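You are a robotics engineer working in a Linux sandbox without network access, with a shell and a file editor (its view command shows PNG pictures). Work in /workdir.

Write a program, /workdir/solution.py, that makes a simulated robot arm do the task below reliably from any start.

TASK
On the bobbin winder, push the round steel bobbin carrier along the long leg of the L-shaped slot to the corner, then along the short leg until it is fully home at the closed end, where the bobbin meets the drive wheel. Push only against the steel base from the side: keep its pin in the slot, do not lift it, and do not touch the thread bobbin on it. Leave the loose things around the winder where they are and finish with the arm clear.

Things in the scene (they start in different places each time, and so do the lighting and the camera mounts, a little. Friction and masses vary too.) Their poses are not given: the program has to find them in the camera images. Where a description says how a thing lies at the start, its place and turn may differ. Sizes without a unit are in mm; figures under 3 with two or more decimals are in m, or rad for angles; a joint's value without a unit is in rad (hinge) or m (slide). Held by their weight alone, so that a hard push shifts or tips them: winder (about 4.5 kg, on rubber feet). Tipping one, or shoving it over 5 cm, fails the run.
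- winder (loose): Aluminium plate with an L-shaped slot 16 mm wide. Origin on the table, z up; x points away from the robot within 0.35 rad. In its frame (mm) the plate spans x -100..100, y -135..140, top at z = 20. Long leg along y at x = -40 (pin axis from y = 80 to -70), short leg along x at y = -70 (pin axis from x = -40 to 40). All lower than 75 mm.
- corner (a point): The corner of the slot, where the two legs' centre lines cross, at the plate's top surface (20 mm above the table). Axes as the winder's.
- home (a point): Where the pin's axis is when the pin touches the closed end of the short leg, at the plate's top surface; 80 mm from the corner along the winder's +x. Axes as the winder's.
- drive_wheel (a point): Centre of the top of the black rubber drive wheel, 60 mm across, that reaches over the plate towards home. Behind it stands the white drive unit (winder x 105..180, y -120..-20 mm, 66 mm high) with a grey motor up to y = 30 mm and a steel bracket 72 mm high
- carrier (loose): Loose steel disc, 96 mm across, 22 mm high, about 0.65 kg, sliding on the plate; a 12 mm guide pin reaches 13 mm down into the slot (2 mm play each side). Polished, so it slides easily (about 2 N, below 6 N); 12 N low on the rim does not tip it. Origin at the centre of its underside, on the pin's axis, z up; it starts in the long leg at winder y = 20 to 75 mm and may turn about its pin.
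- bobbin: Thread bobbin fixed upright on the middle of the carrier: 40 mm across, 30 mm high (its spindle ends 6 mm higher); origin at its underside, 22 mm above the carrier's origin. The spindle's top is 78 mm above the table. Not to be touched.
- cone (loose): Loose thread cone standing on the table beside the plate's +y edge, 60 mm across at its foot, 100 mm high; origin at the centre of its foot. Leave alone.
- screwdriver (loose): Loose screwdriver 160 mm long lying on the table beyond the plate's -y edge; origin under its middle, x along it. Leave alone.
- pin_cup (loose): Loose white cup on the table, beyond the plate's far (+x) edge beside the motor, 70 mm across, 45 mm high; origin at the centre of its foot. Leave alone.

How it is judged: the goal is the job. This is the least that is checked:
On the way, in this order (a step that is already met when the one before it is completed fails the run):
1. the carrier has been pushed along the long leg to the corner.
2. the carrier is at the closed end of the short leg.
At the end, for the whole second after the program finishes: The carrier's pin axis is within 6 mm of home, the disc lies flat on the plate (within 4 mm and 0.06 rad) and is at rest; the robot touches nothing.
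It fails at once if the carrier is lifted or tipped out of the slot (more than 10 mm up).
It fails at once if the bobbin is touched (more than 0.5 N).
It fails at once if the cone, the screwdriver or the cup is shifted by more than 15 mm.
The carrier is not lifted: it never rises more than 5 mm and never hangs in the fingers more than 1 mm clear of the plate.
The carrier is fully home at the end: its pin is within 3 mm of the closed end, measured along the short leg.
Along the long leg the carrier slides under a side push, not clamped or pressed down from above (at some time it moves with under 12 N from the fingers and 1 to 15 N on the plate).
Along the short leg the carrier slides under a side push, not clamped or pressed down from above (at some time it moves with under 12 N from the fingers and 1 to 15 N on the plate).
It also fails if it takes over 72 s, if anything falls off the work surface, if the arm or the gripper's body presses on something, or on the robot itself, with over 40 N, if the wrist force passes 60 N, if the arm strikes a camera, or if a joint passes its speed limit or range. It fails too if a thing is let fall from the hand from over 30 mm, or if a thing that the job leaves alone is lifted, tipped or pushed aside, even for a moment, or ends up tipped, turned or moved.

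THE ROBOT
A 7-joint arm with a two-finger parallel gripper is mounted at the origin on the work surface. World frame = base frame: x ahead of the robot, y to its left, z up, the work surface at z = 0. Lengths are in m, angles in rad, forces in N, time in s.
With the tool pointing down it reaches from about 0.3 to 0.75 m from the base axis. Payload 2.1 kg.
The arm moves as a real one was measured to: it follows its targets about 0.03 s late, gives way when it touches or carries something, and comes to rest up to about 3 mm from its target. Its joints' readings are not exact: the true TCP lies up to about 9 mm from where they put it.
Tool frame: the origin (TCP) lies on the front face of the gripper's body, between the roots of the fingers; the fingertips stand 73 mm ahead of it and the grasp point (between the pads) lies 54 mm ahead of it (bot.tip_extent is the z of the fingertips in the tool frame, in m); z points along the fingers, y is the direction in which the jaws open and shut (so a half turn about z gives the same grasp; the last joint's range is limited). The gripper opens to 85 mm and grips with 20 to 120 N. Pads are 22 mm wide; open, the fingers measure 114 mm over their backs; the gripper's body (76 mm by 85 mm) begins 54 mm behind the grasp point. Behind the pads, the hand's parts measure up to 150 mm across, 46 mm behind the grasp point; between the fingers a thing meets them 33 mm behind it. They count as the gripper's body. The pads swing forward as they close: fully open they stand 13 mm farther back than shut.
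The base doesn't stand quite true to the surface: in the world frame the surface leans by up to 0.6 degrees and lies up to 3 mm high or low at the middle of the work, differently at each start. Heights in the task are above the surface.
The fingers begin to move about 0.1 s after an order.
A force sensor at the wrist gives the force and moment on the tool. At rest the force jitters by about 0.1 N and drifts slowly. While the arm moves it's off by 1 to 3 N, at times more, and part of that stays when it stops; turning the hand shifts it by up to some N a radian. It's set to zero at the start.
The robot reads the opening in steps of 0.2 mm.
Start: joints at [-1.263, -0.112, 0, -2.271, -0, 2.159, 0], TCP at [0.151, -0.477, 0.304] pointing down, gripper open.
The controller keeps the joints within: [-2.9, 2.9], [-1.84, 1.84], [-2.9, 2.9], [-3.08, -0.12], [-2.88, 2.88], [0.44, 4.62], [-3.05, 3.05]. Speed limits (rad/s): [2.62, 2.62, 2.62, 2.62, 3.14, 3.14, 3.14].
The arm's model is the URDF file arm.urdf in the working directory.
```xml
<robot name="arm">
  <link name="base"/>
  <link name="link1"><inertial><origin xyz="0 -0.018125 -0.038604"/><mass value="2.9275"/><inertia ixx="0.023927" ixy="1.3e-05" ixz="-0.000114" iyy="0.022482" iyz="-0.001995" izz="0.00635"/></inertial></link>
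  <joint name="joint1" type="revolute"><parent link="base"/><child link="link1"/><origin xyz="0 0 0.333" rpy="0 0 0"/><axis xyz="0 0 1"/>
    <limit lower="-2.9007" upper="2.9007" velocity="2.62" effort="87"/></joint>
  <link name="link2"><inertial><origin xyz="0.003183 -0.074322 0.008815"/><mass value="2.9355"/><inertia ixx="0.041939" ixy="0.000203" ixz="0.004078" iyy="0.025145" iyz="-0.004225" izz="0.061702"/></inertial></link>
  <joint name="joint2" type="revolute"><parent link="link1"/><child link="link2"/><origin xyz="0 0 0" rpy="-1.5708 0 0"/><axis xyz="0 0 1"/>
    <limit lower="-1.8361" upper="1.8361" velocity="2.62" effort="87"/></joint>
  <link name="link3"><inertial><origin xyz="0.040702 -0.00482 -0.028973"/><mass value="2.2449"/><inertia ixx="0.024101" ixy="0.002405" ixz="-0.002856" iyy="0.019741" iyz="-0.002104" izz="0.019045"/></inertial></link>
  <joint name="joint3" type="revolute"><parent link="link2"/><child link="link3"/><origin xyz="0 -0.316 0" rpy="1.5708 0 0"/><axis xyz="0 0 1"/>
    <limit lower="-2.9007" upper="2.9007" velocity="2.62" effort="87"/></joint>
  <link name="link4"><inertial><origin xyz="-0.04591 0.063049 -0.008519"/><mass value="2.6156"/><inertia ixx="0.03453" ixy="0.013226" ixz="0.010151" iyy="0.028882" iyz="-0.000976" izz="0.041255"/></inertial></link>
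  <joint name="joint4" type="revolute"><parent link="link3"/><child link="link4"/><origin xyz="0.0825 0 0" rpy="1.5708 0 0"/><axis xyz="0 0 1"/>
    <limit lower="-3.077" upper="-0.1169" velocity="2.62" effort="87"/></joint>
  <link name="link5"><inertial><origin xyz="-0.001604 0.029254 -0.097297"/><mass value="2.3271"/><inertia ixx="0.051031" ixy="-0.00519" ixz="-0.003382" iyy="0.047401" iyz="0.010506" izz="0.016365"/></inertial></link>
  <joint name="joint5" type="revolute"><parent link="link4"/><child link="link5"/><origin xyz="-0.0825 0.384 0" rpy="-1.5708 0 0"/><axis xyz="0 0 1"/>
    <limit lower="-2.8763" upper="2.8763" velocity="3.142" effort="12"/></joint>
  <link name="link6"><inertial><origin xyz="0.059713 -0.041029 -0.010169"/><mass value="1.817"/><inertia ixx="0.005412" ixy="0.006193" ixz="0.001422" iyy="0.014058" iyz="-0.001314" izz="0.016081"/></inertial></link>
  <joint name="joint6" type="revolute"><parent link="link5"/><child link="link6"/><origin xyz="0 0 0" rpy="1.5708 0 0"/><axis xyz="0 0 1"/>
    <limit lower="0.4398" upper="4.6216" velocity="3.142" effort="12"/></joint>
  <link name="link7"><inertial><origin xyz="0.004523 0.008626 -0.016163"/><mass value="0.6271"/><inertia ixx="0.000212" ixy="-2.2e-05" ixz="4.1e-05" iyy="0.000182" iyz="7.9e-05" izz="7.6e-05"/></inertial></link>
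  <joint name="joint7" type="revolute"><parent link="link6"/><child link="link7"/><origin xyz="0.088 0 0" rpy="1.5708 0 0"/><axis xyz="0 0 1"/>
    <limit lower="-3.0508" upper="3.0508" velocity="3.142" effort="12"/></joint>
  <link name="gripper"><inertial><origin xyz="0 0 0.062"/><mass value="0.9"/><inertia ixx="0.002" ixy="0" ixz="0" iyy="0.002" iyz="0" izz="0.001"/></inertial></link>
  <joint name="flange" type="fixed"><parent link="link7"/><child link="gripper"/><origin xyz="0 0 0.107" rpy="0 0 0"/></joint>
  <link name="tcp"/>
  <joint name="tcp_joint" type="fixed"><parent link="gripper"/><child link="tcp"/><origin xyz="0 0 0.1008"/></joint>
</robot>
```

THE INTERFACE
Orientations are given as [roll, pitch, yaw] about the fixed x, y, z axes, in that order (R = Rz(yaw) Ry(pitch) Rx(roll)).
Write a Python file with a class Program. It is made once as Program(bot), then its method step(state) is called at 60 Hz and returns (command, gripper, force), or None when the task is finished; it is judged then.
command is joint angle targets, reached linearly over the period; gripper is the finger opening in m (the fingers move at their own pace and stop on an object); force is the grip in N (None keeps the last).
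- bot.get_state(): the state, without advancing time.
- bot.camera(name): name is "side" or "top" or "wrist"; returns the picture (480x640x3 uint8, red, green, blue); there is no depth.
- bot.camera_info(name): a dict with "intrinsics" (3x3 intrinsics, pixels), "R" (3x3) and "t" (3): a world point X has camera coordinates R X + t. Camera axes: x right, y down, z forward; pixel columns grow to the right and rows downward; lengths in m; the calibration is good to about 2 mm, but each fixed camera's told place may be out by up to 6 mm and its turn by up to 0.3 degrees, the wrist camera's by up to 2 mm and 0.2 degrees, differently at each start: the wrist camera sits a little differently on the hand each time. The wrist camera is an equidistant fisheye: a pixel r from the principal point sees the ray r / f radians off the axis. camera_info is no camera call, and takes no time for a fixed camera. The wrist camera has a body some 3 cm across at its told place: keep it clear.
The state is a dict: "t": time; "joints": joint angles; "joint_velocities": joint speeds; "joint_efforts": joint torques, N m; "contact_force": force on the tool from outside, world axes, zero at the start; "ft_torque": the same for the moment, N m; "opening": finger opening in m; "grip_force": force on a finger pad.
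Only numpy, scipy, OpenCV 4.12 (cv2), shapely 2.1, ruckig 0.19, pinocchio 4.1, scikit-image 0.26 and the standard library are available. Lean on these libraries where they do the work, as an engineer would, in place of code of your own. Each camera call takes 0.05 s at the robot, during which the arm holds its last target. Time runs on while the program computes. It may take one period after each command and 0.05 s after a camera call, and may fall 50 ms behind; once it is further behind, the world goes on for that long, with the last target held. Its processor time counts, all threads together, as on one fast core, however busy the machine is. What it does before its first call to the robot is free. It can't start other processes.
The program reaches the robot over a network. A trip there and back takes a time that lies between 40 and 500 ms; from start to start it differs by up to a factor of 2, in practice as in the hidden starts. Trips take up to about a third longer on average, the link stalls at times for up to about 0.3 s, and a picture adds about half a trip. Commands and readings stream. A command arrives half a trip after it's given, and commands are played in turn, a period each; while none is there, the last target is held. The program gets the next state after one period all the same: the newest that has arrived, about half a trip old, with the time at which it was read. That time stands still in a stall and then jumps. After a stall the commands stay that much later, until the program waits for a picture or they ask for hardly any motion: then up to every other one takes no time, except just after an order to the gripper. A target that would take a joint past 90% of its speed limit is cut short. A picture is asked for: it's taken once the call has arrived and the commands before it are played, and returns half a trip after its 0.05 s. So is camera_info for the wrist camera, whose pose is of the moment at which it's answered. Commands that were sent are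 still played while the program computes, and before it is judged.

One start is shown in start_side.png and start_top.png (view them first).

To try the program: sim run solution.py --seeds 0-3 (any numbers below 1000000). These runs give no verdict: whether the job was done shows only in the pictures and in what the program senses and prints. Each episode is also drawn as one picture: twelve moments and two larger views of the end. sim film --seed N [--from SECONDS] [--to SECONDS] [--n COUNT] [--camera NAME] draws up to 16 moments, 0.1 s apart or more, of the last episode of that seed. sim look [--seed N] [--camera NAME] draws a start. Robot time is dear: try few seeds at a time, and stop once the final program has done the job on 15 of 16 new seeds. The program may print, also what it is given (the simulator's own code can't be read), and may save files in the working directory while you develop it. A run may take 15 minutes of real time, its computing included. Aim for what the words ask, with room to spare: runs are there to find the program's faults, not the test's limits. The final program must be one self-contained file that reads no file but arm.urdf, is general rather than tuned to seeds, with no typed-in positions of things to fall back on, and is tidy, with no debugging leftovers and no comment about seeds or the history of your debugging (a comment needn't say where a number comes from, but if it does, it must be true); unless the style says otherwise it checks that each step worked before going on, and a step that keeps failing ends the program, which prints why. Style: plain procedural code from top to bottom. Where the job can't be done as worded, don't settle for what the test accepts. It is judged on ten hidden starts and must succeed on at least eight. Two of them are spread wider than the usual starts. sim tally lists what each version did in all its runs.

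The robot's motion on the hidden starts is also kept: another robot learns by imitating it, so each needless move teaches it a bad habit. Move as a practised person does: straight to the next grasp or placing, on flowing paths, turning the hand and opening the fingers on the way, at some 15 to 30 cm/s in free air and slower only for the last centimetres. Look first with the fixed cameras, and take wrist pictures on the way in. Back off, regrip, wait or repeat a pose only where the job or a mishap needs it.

View /workdir/start_side.png

View /workdir/start_top.png

```bash
cd /workdir; ls -la; sim --help; sim run --help; sim look --help; sim film --help; nproc; python3 -V
```

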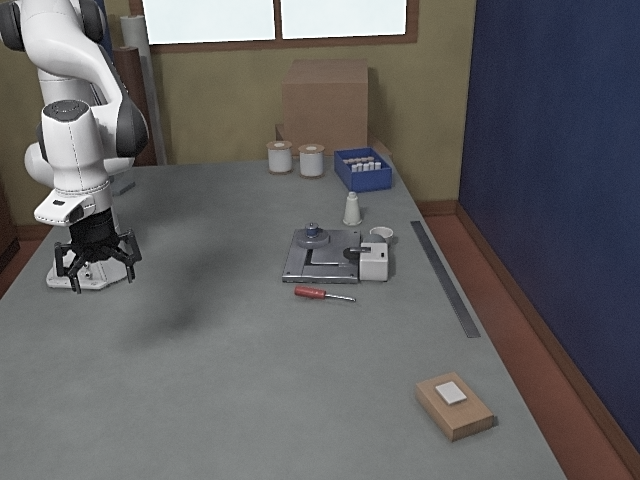

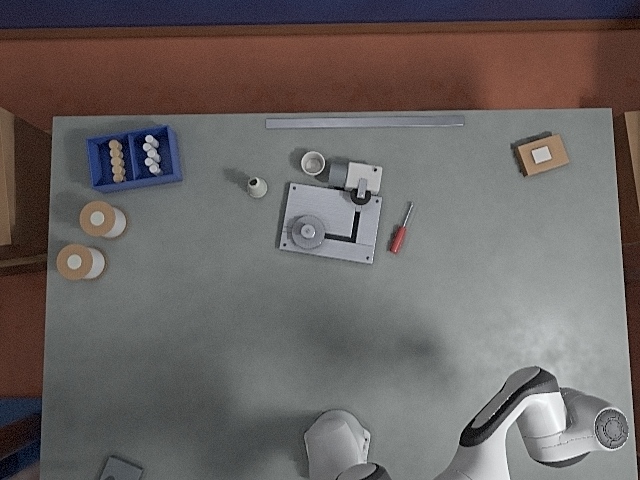

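```text
total 856
drwxr-xr-x  3 agent agent   4096 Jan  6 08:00 .
drwxr-xr-x 23 root  root    4096 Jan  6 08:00 ..
-rw-r--r--  1 agent agent   3548 Jan  1  1970 arm.urdf
drwxr-xr-x  2 agent agent   4096 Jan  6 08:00 pics
-rw-r--r--  1 agent agent 403148 Jan  1  1970 start_side.png
-rw-r--r--  1 agent agent 453014 Jan  1  1970 start_top.png
usage: sim [-h] {run,look,film,tally} ...

positional arguments:
  {run,look,film,tally}

options:
  -h, --help            show this help message and exit
usage: sim run [-h] [--seeds SEEDS] [--film] program

positional arguments:
  program

options:
  -h, --help     show this help message and exit
  --seeds SEEDS
  --film
usage: sim look [-h] [--seed SEED] [--camera CAMERA]

options:
  -h, --help       show this help message and exit
  --seed SEED
  --camera CAMERA
usage: sim film [-h] [--seed SEED] [--from START] [--to STOP] [--n N]
                [--camera CAMERA]

options:
  -h, --help       show this help message and exit
  --seed SEED
  --from START
  --to STOP
  --n N
  --camera CAMERA
4
Python 3.13.15
```

```bash
cd /workdir; mkdir -p dev data; cat > dev/probe.py <<'E'
import numpy as np, cv2, pickle, time, os
class Program:
    def __init__(s,bot):
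        s.bot=bot
        d={}
        st=bot.get_state(); print(st, bot.tip_extent, [a for a in dir(bot) if not a.startswith('_')])
        for n in ('top','side','wrist'):
            d[n]=(bot.camera(n),bot.camera_info(n)); print(n,d[n][1],bot.get_state()['t'])
        d['state']=st
        pickle.dump(d,open('/workdir/data/p_%d.pkl'%(time.time_ns()),'wb'))
    def step(s,state): return None
E
sim run dev/probe.py --seeds 0-7; ls data pics
```

```text
seed 0: ran (1.71 s)
  peaks (forces smoothed over 0.04 s; joint_speed as a share of its limit): {'wrist_N': 0.08, 'joint_speed': 0.0}
  printed:
    {'t': 0.0, 'joints': array([-1.26301346e+00, -1.12249326e-01,  3.59852930e-05, -2.27267578e+00,
           -2.64338271e-05,  2.15855007e+00,  2.53847989e-05]), 'joint_velocities': array([-5.76185761e-04, -7.60942862e-04, -6.41550428e-04, -2.72760842e-04,
            8.93008652e-05,  1.57000858e-03,  6.16680149e-04]), 'joint_efforts': array([ -0.05855227, -26.98543135,  -0.15078779,  23.66780352,
             0.66117839,   2.69759448,  -0.061405  ]), 'contact_force': array([0., 0., 0.]), 'ft_torque': array([-0.00291188, -0.00188351, -0.00437994]), 'grip_force': 0.0, 'opening': 0.085436} 0.0726 ['Unreachable', 'camera', 'camera_info', 'get_state', 'tip_extent']
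    top {'intrinsics': array([[530.2057512 ,   0.        , 319.46886106],
           [  0.        , 530.2057512 , 233.87054362],
           [  0.        ,   0.        ,   1.        ]]), 'R': array([[-0.00733132, -0.99996274, -0.00455807],
           [-0.99165945,  0.00785684, -0.12864606],
           [ 0.12867708,  0.00357691, -0.9916801 ]]), 't': array([0.02882199, 0.59784078, 1.50007708])} 0.1
    side {'intrinsics': array([[580.68778572,   0.        , 321.43547741],
           [  0.        , 580.68778572, 236.28055632],
           [  0.        ,   0.        ,   1.        ]]), 'R': array([[ 0.99765696, -0.06795904,  0.00788355],
           [-0.02290099, -0.44031266, -0.8975524 ],
           [ 0.06446803,  0.89526886, -0.44083733]]), 't': array([-0.59295987,  0.08826251,  1.59040283])} 0.2167
    wrist {'intrinsics': array([[374.29017393,   0.        , 312.80195679],
           [  0.        , 374.29017393, 237.58772685],
           [  0.        ,   0.        ,   1.        ]]), 'R': array([[ 9.53061387e-01,  3.02776948e-01,  3.36608315e-04],
           [ 2.90119775e-01, -9.13536925e-01,  2.85097884e-01],
           [ 8.66285712e-02, -2.71618128e-01, -9.58498348e-01]]), 't': array([-0.01774577, -0.51416864,  0.23671207])} 0.3917
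seed 1: ran (1.9 s)
  peaks (forces smoothed over 0.04 s; joint_speed as a share of its limit): {'wrist_N': 0.05, 'joint_speed': 0.0}
  printed:
    {'t': 0.0, 'joints': array([-1.26299729e+00, -1.12232526e-01,  3.03197577e-06, -2.27269105e+00,
           -2.14965467e-05,  2.15859434e+00, -6.63126501e-06]), 'joint_velocities': array([-5.23973384e-04,  9.74119446e-07,  8.18630241e-04,  6.35758610e-04,
            4.74536852e-04,  6.21248607e-04, -1.30131252e-03]), 'joint_efforts': array([  0.20689535, -27.05551462,   0.14671309,  23.65698472,
             0.67702698,   2.69694835,  -0.06247231]), 'contact_force': array([0., 0., 0.]), 'ft_torque': array([ 0.00432217, -0.00988892,  0.00292574]), 'grip_force': 0.0, 'opening': 0.085436} 0.0726 ['Unreachable', 'camera', 'camera_info', 'get_state', 'tip_extent']
    top {'intrinsics': array([[530.2057512 ,   0.        , 319.46886106],
           [  0.        , 530.2057512 , 233.87054362],
           [  0.        ,   0.        ,   1.        ]]), 'R': array([[-0.02005118, -0.99979168, -0.00381305],
           [-0.9916659 ,  0.02037339, -0.12721505],
           [ 0.12726623,  0.00123046, -0.99186783]]), 't': array([0.05286955, 0.59287609, 1.52131556])} 0.125
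    side {'intrinsics': array([[580.68778572,   0.        , 321.43547741],
           [  0.        , 580.68778572, 236.28055632],
           [  0.        ,   0.        ,   1.        ]]), 'R': array([[ 0.99585744, -0.08462854, -0.03325621],
           [-0.06816733, -0.45280422, -0.88900031],
           [ 0.06017624,  0.88758456, -0.45669735]]), 't': array([-0.58728945,  0.11397844,  1.58634809])} 0.3083
    wrist {'intrinsics': array([[374.29017393,   0.        , 312.80195679],
           [  0.        , 374.29017393, 237.58772685],
           [  0.        ,   0.        ,   1.        ]]), 'R': array([[ 9.53064760e-01,  3.02766328e-01,  3.38439811e-04],
           [ 2.90109077e-01, -9.13540250e-01,  2.85098115e-01],
           [ 8.66272878e-02, -2.71618782e-01, -9.58498279e-01]]), 't': array([-0.0177469 , -0.51416876,  0.23671018])} 0.5583
seed 2: ran (1.75 s)
  peaks (forces smoothed over 0.04 s; joint_speed as a share of its limit): {'wrist_N': 0.06, 'joint_speed': 0.0}
  printed:
    {'t': 0.0, 'joints': array([-1.26297513e+00, -1.12234261e-01,  3.09828705e-05, -2.27267752e+00,
           -3.99952713e-05,  2.15860605e+00,  4.22943257e-06]), 'joint_velocities': array([ 3.59998078e-04,  3.69673524e-04,  4.05987784e-04,  2.86179344e-05,
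            5.79445263e-04, -5.46493311e-04, -1.34230710e-03]), 'joint_efforts': array([ -0.12289845, -26.96529339,  -0.23785714,  23.67368001,
             0.66523353,   2.70009849,  -0.0781839 ]), 'contact_force': array([0., 0., 0.]), 'ft_torque': array([ 0.00108852,  0.00567889, -0.00309294]), 'grip_force': 0.0, 'opening': 0.085436} 0.0726 ['Unreachable', 'camera', 'camera_info', 'get_state', 'tip_extent']
    top {'intrinsics': array([[530.2057512 ,   0.        , 319.46886106],
           [  0.        , 530.2057512 , 233.87054362],
           [  0.        ,   0.        ,   1.        ]]), 'R': array([[ 0.01449234, -0.99979958,  0.01381174],
           [-0.9907579 , -0.01622166, -0.13466864],
           [ 0.1348657 , -0.01173242, -0.99079442]]), 't': array([0.01637668, 0.60178893, 1.52070785])} 0.1083
    side {'intrinsics': array([[580.68778572,   0.        , 321.43547741],
           [  0.        , 580.68778572, 236.28055632],
           [  0.        ,   0.        ,   1.        ]]), 'R': array([[ 0.99698863, -0.07631002,  0.01380036],
           [-0.02317353, -0.46300109, -0.88605473],
           [ 0.07400444,  0.88306669, -0.46337519]]), 't': array([-0.6025905 ,  0.08206445,  1.58575626])} 0.2333
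    wrist {'intrinsics': array([[374.29017393,   0.        , 312.80195679],
           [  0.        , 374.29017393, 237.58772685],
           [  0.        ,   0.        ,   1.        ]]), 'R': array([[ 9.53059284e-01,  3.02783567e-01,  3.35672796e-04],
           [ 2.90126377e-01, -9.13534837e-01,  2.85097856e-01],
           [ 8.66295945e-02, -2.71617771e-01, -9.58498357e-01]]), 't': array([-0.01774346, -0.51416591,  0.23670905])} 0.425
seed 3: ran (1.76 s)
  peaks (forces smoothed over 0.04 s; joint_speed as a share of its limit): {'wrist_N': 0.06, 'joint_speed': 0.0}
  printed:
    {'t': 0.0, 'joints': array([-1.26299118e+00, -1.12234122e-01,  3.48234290e-05, -2.27267842e+00,
           -3.63896660e-07,  2.15858557e+00,  8.95702729e-06]), 'joint_velocities': array([-3.21914068e-06,  1.93818600e-04,  1.79551067e-06, -2.05499009e-04,
            1.54019233e-04,  7.14896835e-05,  1.85125058e-03]), 'joint_efforts': array([ -0.28467059, -27.12400647,  -0.42484741,  23.60159446,
             0.66002946,   2.69591518,  -0.05589156]), 'contact_force': array([0., 0., 0.]), 'ft_torque': array([-0.00287659, -0.00399898, -0.00611513]), 'grip_force': 0.0, 'opening': 0.085436} 0.0726 ['Unreachable', 'camera', 'camera_info', 'get_state', 'tip_extent']
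    top {'intrinsics': array([[530.2057512 ,   0.        , 319.46886106],
           [  0.        , 530.2057512 , 233.87054362],
           [  0.        ,   0.        ,   1.        ]]), 'R': array([[ 0.02335382, -0.99970274, -0.00700287],
           [-0.99259281, -0.02235123, -0.11941498],
           [ 0.11922296,  0.00973979, -0.99281973]]), 't': array([0.0355862 , 0.57810121, 1.52673605])} 0.1083
    side {'intrinsics': array([[580.68778572,   0.        , 321.43547741],
           [  0.        , 580.68778572, 236.28055632],
           [  0.        ,   0.        ,   1.        ]]), 'R': array([[ 0.99701055, -0.07482395,  0.01927017],
           [-0.01630725, -0.44755821, -0.8941061 ],
           [ 0.07552507,  0.89111897, -0.44744043]]), 't': array([-0.58107379,  0.08176787,  1.56253993])} 0.2417
    wrist {'intrinsics': array([[374.29017393,   0.        , 312.80195679],
           [  0.        , 374.29017393, 237.58772685],
           [  0.        ,   0.        ,   1.        ]]), 'R': array([[ 9.53053213e-01,  3.02802679e-01,  3.33139299e-04],
           [ 2.90145425e-01, -9.13528928e-01,  2.85097404e-01],
           [ 8.66325903e-02, -2.71616338e-01, -9.58498492e-01]]), 't': array([-0.01774377, -0.514168  ,  0.23671101])} 0.4333
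seed 4: ran (1.71 s)
  peaks (forces smoothed over 0.04 s; joint_speed as a share of its limit): {'wrist_N': 0.05, 'joint_speed': 0.0}
  printed:
    {'t': 0.0, 'joints': array([-1.26299334e+00, -1.12230861e-01,  9.02512540e-06, -2.27266458e+00,
           -1.80184824e-05,  2.15858503e+00, -2.62094833e-05]), 'joint_velocities': array([-1.59375459e-04, -4.65480639e-04, -4.21564315e-04,  4.36256815e-04,
            2.75282788e-04, -6.87910721e-05,  9.67552037e-04]), 'joint_efforts': array([  0.160039  , -27.13305084,   0.07074454,  23.62405992,
             0.65792993,   2.70898694,  -0.08325563]), 'contact_force': array([0., 0., 0.]), 'ft_torque': array([ 0.01135835, -0.00815804,  0.01219757]), 'grip_force': 0.0, 'opening': 0.085436} 0.0726 ['Unreachable', 'camera', 'camera_info', 'get_state', 'tip_extent']
    top {'intrinsics': array([[530.2057512 ,   0.        , 319.46886106],
           [  0.        , 530.2057512 , 233.87054362],
           [  0.        ,   0.        ,   1.        ]]), 'R': array([[ 0.01189479, -0.99989296, -0.00851906],
           [-0.99125627, -0.01067151, -0.13151854],
           [ 0.13141355,  0.01000896, -0.99127711]]), 't': array([0.03661621, 0.59871277, 1.52486858])} 0.0917
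    side {'intrinsics': array([[580.68778572,   0.        , 321.43547741],
           [  0.        , 580.68778572, 236.28055632],
           [  0.        ,   0.        ,   1.        ]]), 'R': array([[ 0.99916152, -0.04066539, -0.00475221],
           [-0.02276617, -0.4553637 , -0.89001438],
           [ 0.0340288 ,  0.88937631, -0.45590768]]), 't': array([-0.56485782,  0.09408026,  1.632731  ])} 0.2167
    wrist {'intrinsics': array([[374.29017393,   0.        , 312.80195679],
           [  0.        , 374.29017393, 237.58772685],
           [  0.        ,   0.        ,   1.        ]]), 'R': array([[ 9.53064620e-01,  3.02766769e-01,  3.38293596e-04],
           [ 2.90109546e-01, -9.13540122e-01,  2.85098047e-01],
           [ 8.66272591e-02, -2.71618719e-01, -9.58498299e-01]]), 't': array([-0.01774755, -0.51416953,  0.23670982])} 0.3833
seed 5: ran (1.8 s)
  peaks (forces smoothed over 0.04 s; joint_speed as a share of its limit): {'wrist_N': 0.04, 'joint_speed': 0.0}
  printed:
    {'t': 0.0, 'joints': array([-1.26298990e+00, -1.12252455e-01,  1.82135130e-05, -2.27270420e+00,
           -1.59571925e-05,  2.15856184e+00, -3.10902698e-05]), 'joint_velocities': array([-0.00029171, -0.00058703,  0.00020504,  0.00023515,  0.00030904,
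           -0.00034458, -0.00046081]), 'joint_efforts': array([ -0.07452699, -26.92502398,  -0.18142978,  23.67065257,
             0.65600662,   2.70063651,  -0.05475502]), 'contact_force': array([0., 0., 0.]), 'ft_torque': array([-0.00095991,  0.00256938,  0.00411874]), 'grip_force': 0.0, 'opening': 0.085436} 0.0726 ['Unreachable', 'camera', 'camera_info', 'get_state', 'tip_extent']
    top {'intrinsics': array([[530.2057512 ,   0.        , 319.46886106],
           [  0.        , 530.2057512 , 233.87054362],
           [  0.        ,   0.        ,   1.        ]]), 'R': array([[-0.01613382, -0.99986268,  0.003783  ],
           [-0.99198507,  0.01553226, -0.12539686],
           [ 0.12532088, -0.00577581, -0.99209945]]), 't': array([0.03673459, 0.58609028, 1.51194028])} 0.1083
    side {'intrinsics': array([[580.68778572,   0.        , 321.43547741],
           [  0.        , 580.68778572, 236.28055632],
           [  0.        ,   0.        ,   1.        ]]), 'R': array([[ 0.99592542, -0.08701483, -0.02368485],
           [-0.05925437, -0.43342744, -0.89923833],
           [ 0.06798141,  0.89697775, -0.43681741]]), 't': array([-0.57614063,  0.13068692,  1.58674677])} 0.2583
    wrist {'intrinsics': array([[374.29017393,   0.        , 312.80195679],
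           [  0.        , 374.29017393, 237.58772685],
           [  0.        ,   0.        ,   1.        ]]), 'R': array([[ 9.53060465e-01,  3.02779849e-01,  3.36144060e-04],
           [ 2.90122664e-01, -9.13535943e-01,  2.85098088e-01],
           [ 8.66290359e-02, -2.71618194e-01, -9.58498287e-01]]), 't': array([-0.01774352, -0.51416609,  0.23671026])} 0.475
seed 6: ran (1.87 s)
  peaks (forces smoothed over 0.04 s; joint_speed as a share of its limit): {'wrist_N': 0.05, 'joint_speed': 0.0}
  printed:
    {'t': 0.0, 'joints': array([-1.26301492e+00, -1.12252791e-01,  4.12661601e-06, -2.27268562e+00,
           -4.46568531e-05,  2.15860408e+00, -2.93917938e-06]), 'joint_velocities': array([ 1.31108640e-05, -4.16717581e-04, -1.37398228e-04,  1.29768252e-04,
            3.32395543e-05, -1.58135989e-04,  7.86258887e-04]), 'joint_efforts': array([  0.17400527, -27.00923009,   0.08486084,  23.65722785,
             0.6497019 ,   2.70390245,  -0.07368508]), 'contact_force': array([0., 0., 0.]), 'ft_torque': array([0.00499704, 0.00181848, 0.00231766]), 'grip_force': 0.0, 'opening': 0.085436} 0.0726 ['Unreachable', 'camera', 'camera_info', 'get_state', 'tip_extent']
    top {'intrinsics': array([[530.2057512 ,   0.        , 319.46886106],
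           [  0.        , 530.2057512 , 233.87054362],
           [  0.        ,   0.        ,   1.        ]]), 'R': array([[ 1.27001499e-02, -9.99917703e-01,  1.81486512e-03],
           [-9.93859455e-01, -1.28226808e-02, -1.09904336e-01],
           [ 1.09918563e-01, -4.07919311e-04, -9.93940513e-01]]), 't': array([0.01280117, 0.60191323, 1.5231618 ])} 0.1333
    side {'intrinsics': array([[580.68778572,   0.        , 321.43547741],
           [  0.        , 580.68778572, 236.28055632],
           [  0.        ,   0.        ,   1.        ]]), 'R': array([[ 0.99857818, -0.04892636,  0.02116176],
           [-0.00266496, -0.44230407, -0.8968612 ],
           [ 0.05324008,  0.89552963, -0.44180559]]), 't': array([-0.58268424,  0.09377388,  1.60205224])} 0.2917
    wrist {'intrinsics': array([[374.29017393,   0.        , 312.80195679],
           [  0.        , 374.29017393, 237.58772685],
           [  0.        ,   0.        ,   1.        ]]), 'R': array([[ 9.53064596e-01,  3.02766844e-01,  3.38125140e-04],
           [ 2.90109649e-01, -9.13540038e-01,  2.85098210e-01],
           [ 8.66271764e-02, -2.71618917e-01, -9.58498250e-01]]), 't': array([-0.01774651, -0.51416866,  0.23671085])} 0.5417
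seed 7: ran (1.84 s)
  peaks (forces smoothed over 0.04 s; joint_speed as a share of its limit): {'wrist_N': 0.07, 'joint_speed': 0.0}
  printed:
    {'t': 0.0, 'joints': array([-1.26300906e+00, -1.12233524e-01,  2.77276193e-05, -2.27271050e+00,
           -1.89623469e-05,  2.15856782e+00, -3.64202296e-06]), 'joint_velocities': array([ 6.46244798e-05, -3.56411529e-04,  3.98915530e-04,  8.95933343e-05,
            4.44022338e-04,  4.99170894e-04, -6.58707361e-04]), 'joint_efforts': array([ -0.17765357, -26.97028659,  -0.34465429,  23.69315485,
             0.65553191,   2.68220409,  -0.05897047]), 'contact_force': array([0., 0., 0.]), 'ft_torque': array([-0.00609975,  0.00408491,  0.01106629]), 'grip_force': 0.0, 'opening': 0.085436} 0.0726 ['Unreachable', 'camera', 'camera_info', 'get_state', 'tip_extent']
    top {'intrinsics': array([[530.2057512 ,   0.        , 319.46886106],
           [  0.        , 530.2057512 , 233.87054362],
           [  0.        ,   0.        ,   1.        ]]), 'R': array([[ 0.02971936, -0.99942173, -0.01652188],
           [-0.989154  , -0.02702732, -0.14437409],
           [ 0.14384406,  0.02063339, -0.98938524]]), 't': array([0.03072634, 0.59440612, 1.49695058])} 0.125
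    side {'intrinsics': array([[580.68778572,   0.        , 321.43547741],
           [  0.        , 580.68778572, 236.28055632],
           [  0.        ,   0.        ,   1.        ]]), 'R': array([[ 0.99651846, -0.0802967 , -0.0224365 ],
           [-0.05610885, -0.44685796, -0.89284364],
           [ 0.06166647,  0.89099405, -0.44980756]]), 't': array([-0.56409521,  0.10067994,  1.60649318])} 0.275
    wrist {'intrinsics': array([[374.29017393,   0.        , 312.80195679],
           [  0.        , 374.29017393, 237.58772685],
           [  0.        ,   0.        ,   1.        ]]), 'R': array([[ 9.53056302e-01,  3.02792954e-01,  3.34216962e-04],
           [ 2.90135789e-01, -9.13531914e-01,  2.85097644e-01],
           [ 8.66308758e-02, -2.71617138e-01, -9.58498420e-01]]), 't': array([-0.01774593, -0.51416891,  0.23671089])} 0.5083
8 run
data:
p_1799222456231687683.pkl
p_1799222456318583644.pkl
p_1799222456608808458.pkl
p_1799222456942773831.pkl
p_1799222462280782867.pkl
p_1799222462434419471.pkl
p_1799222463096339472.pkl
p_1799222463952474887.pkl

pics:
```

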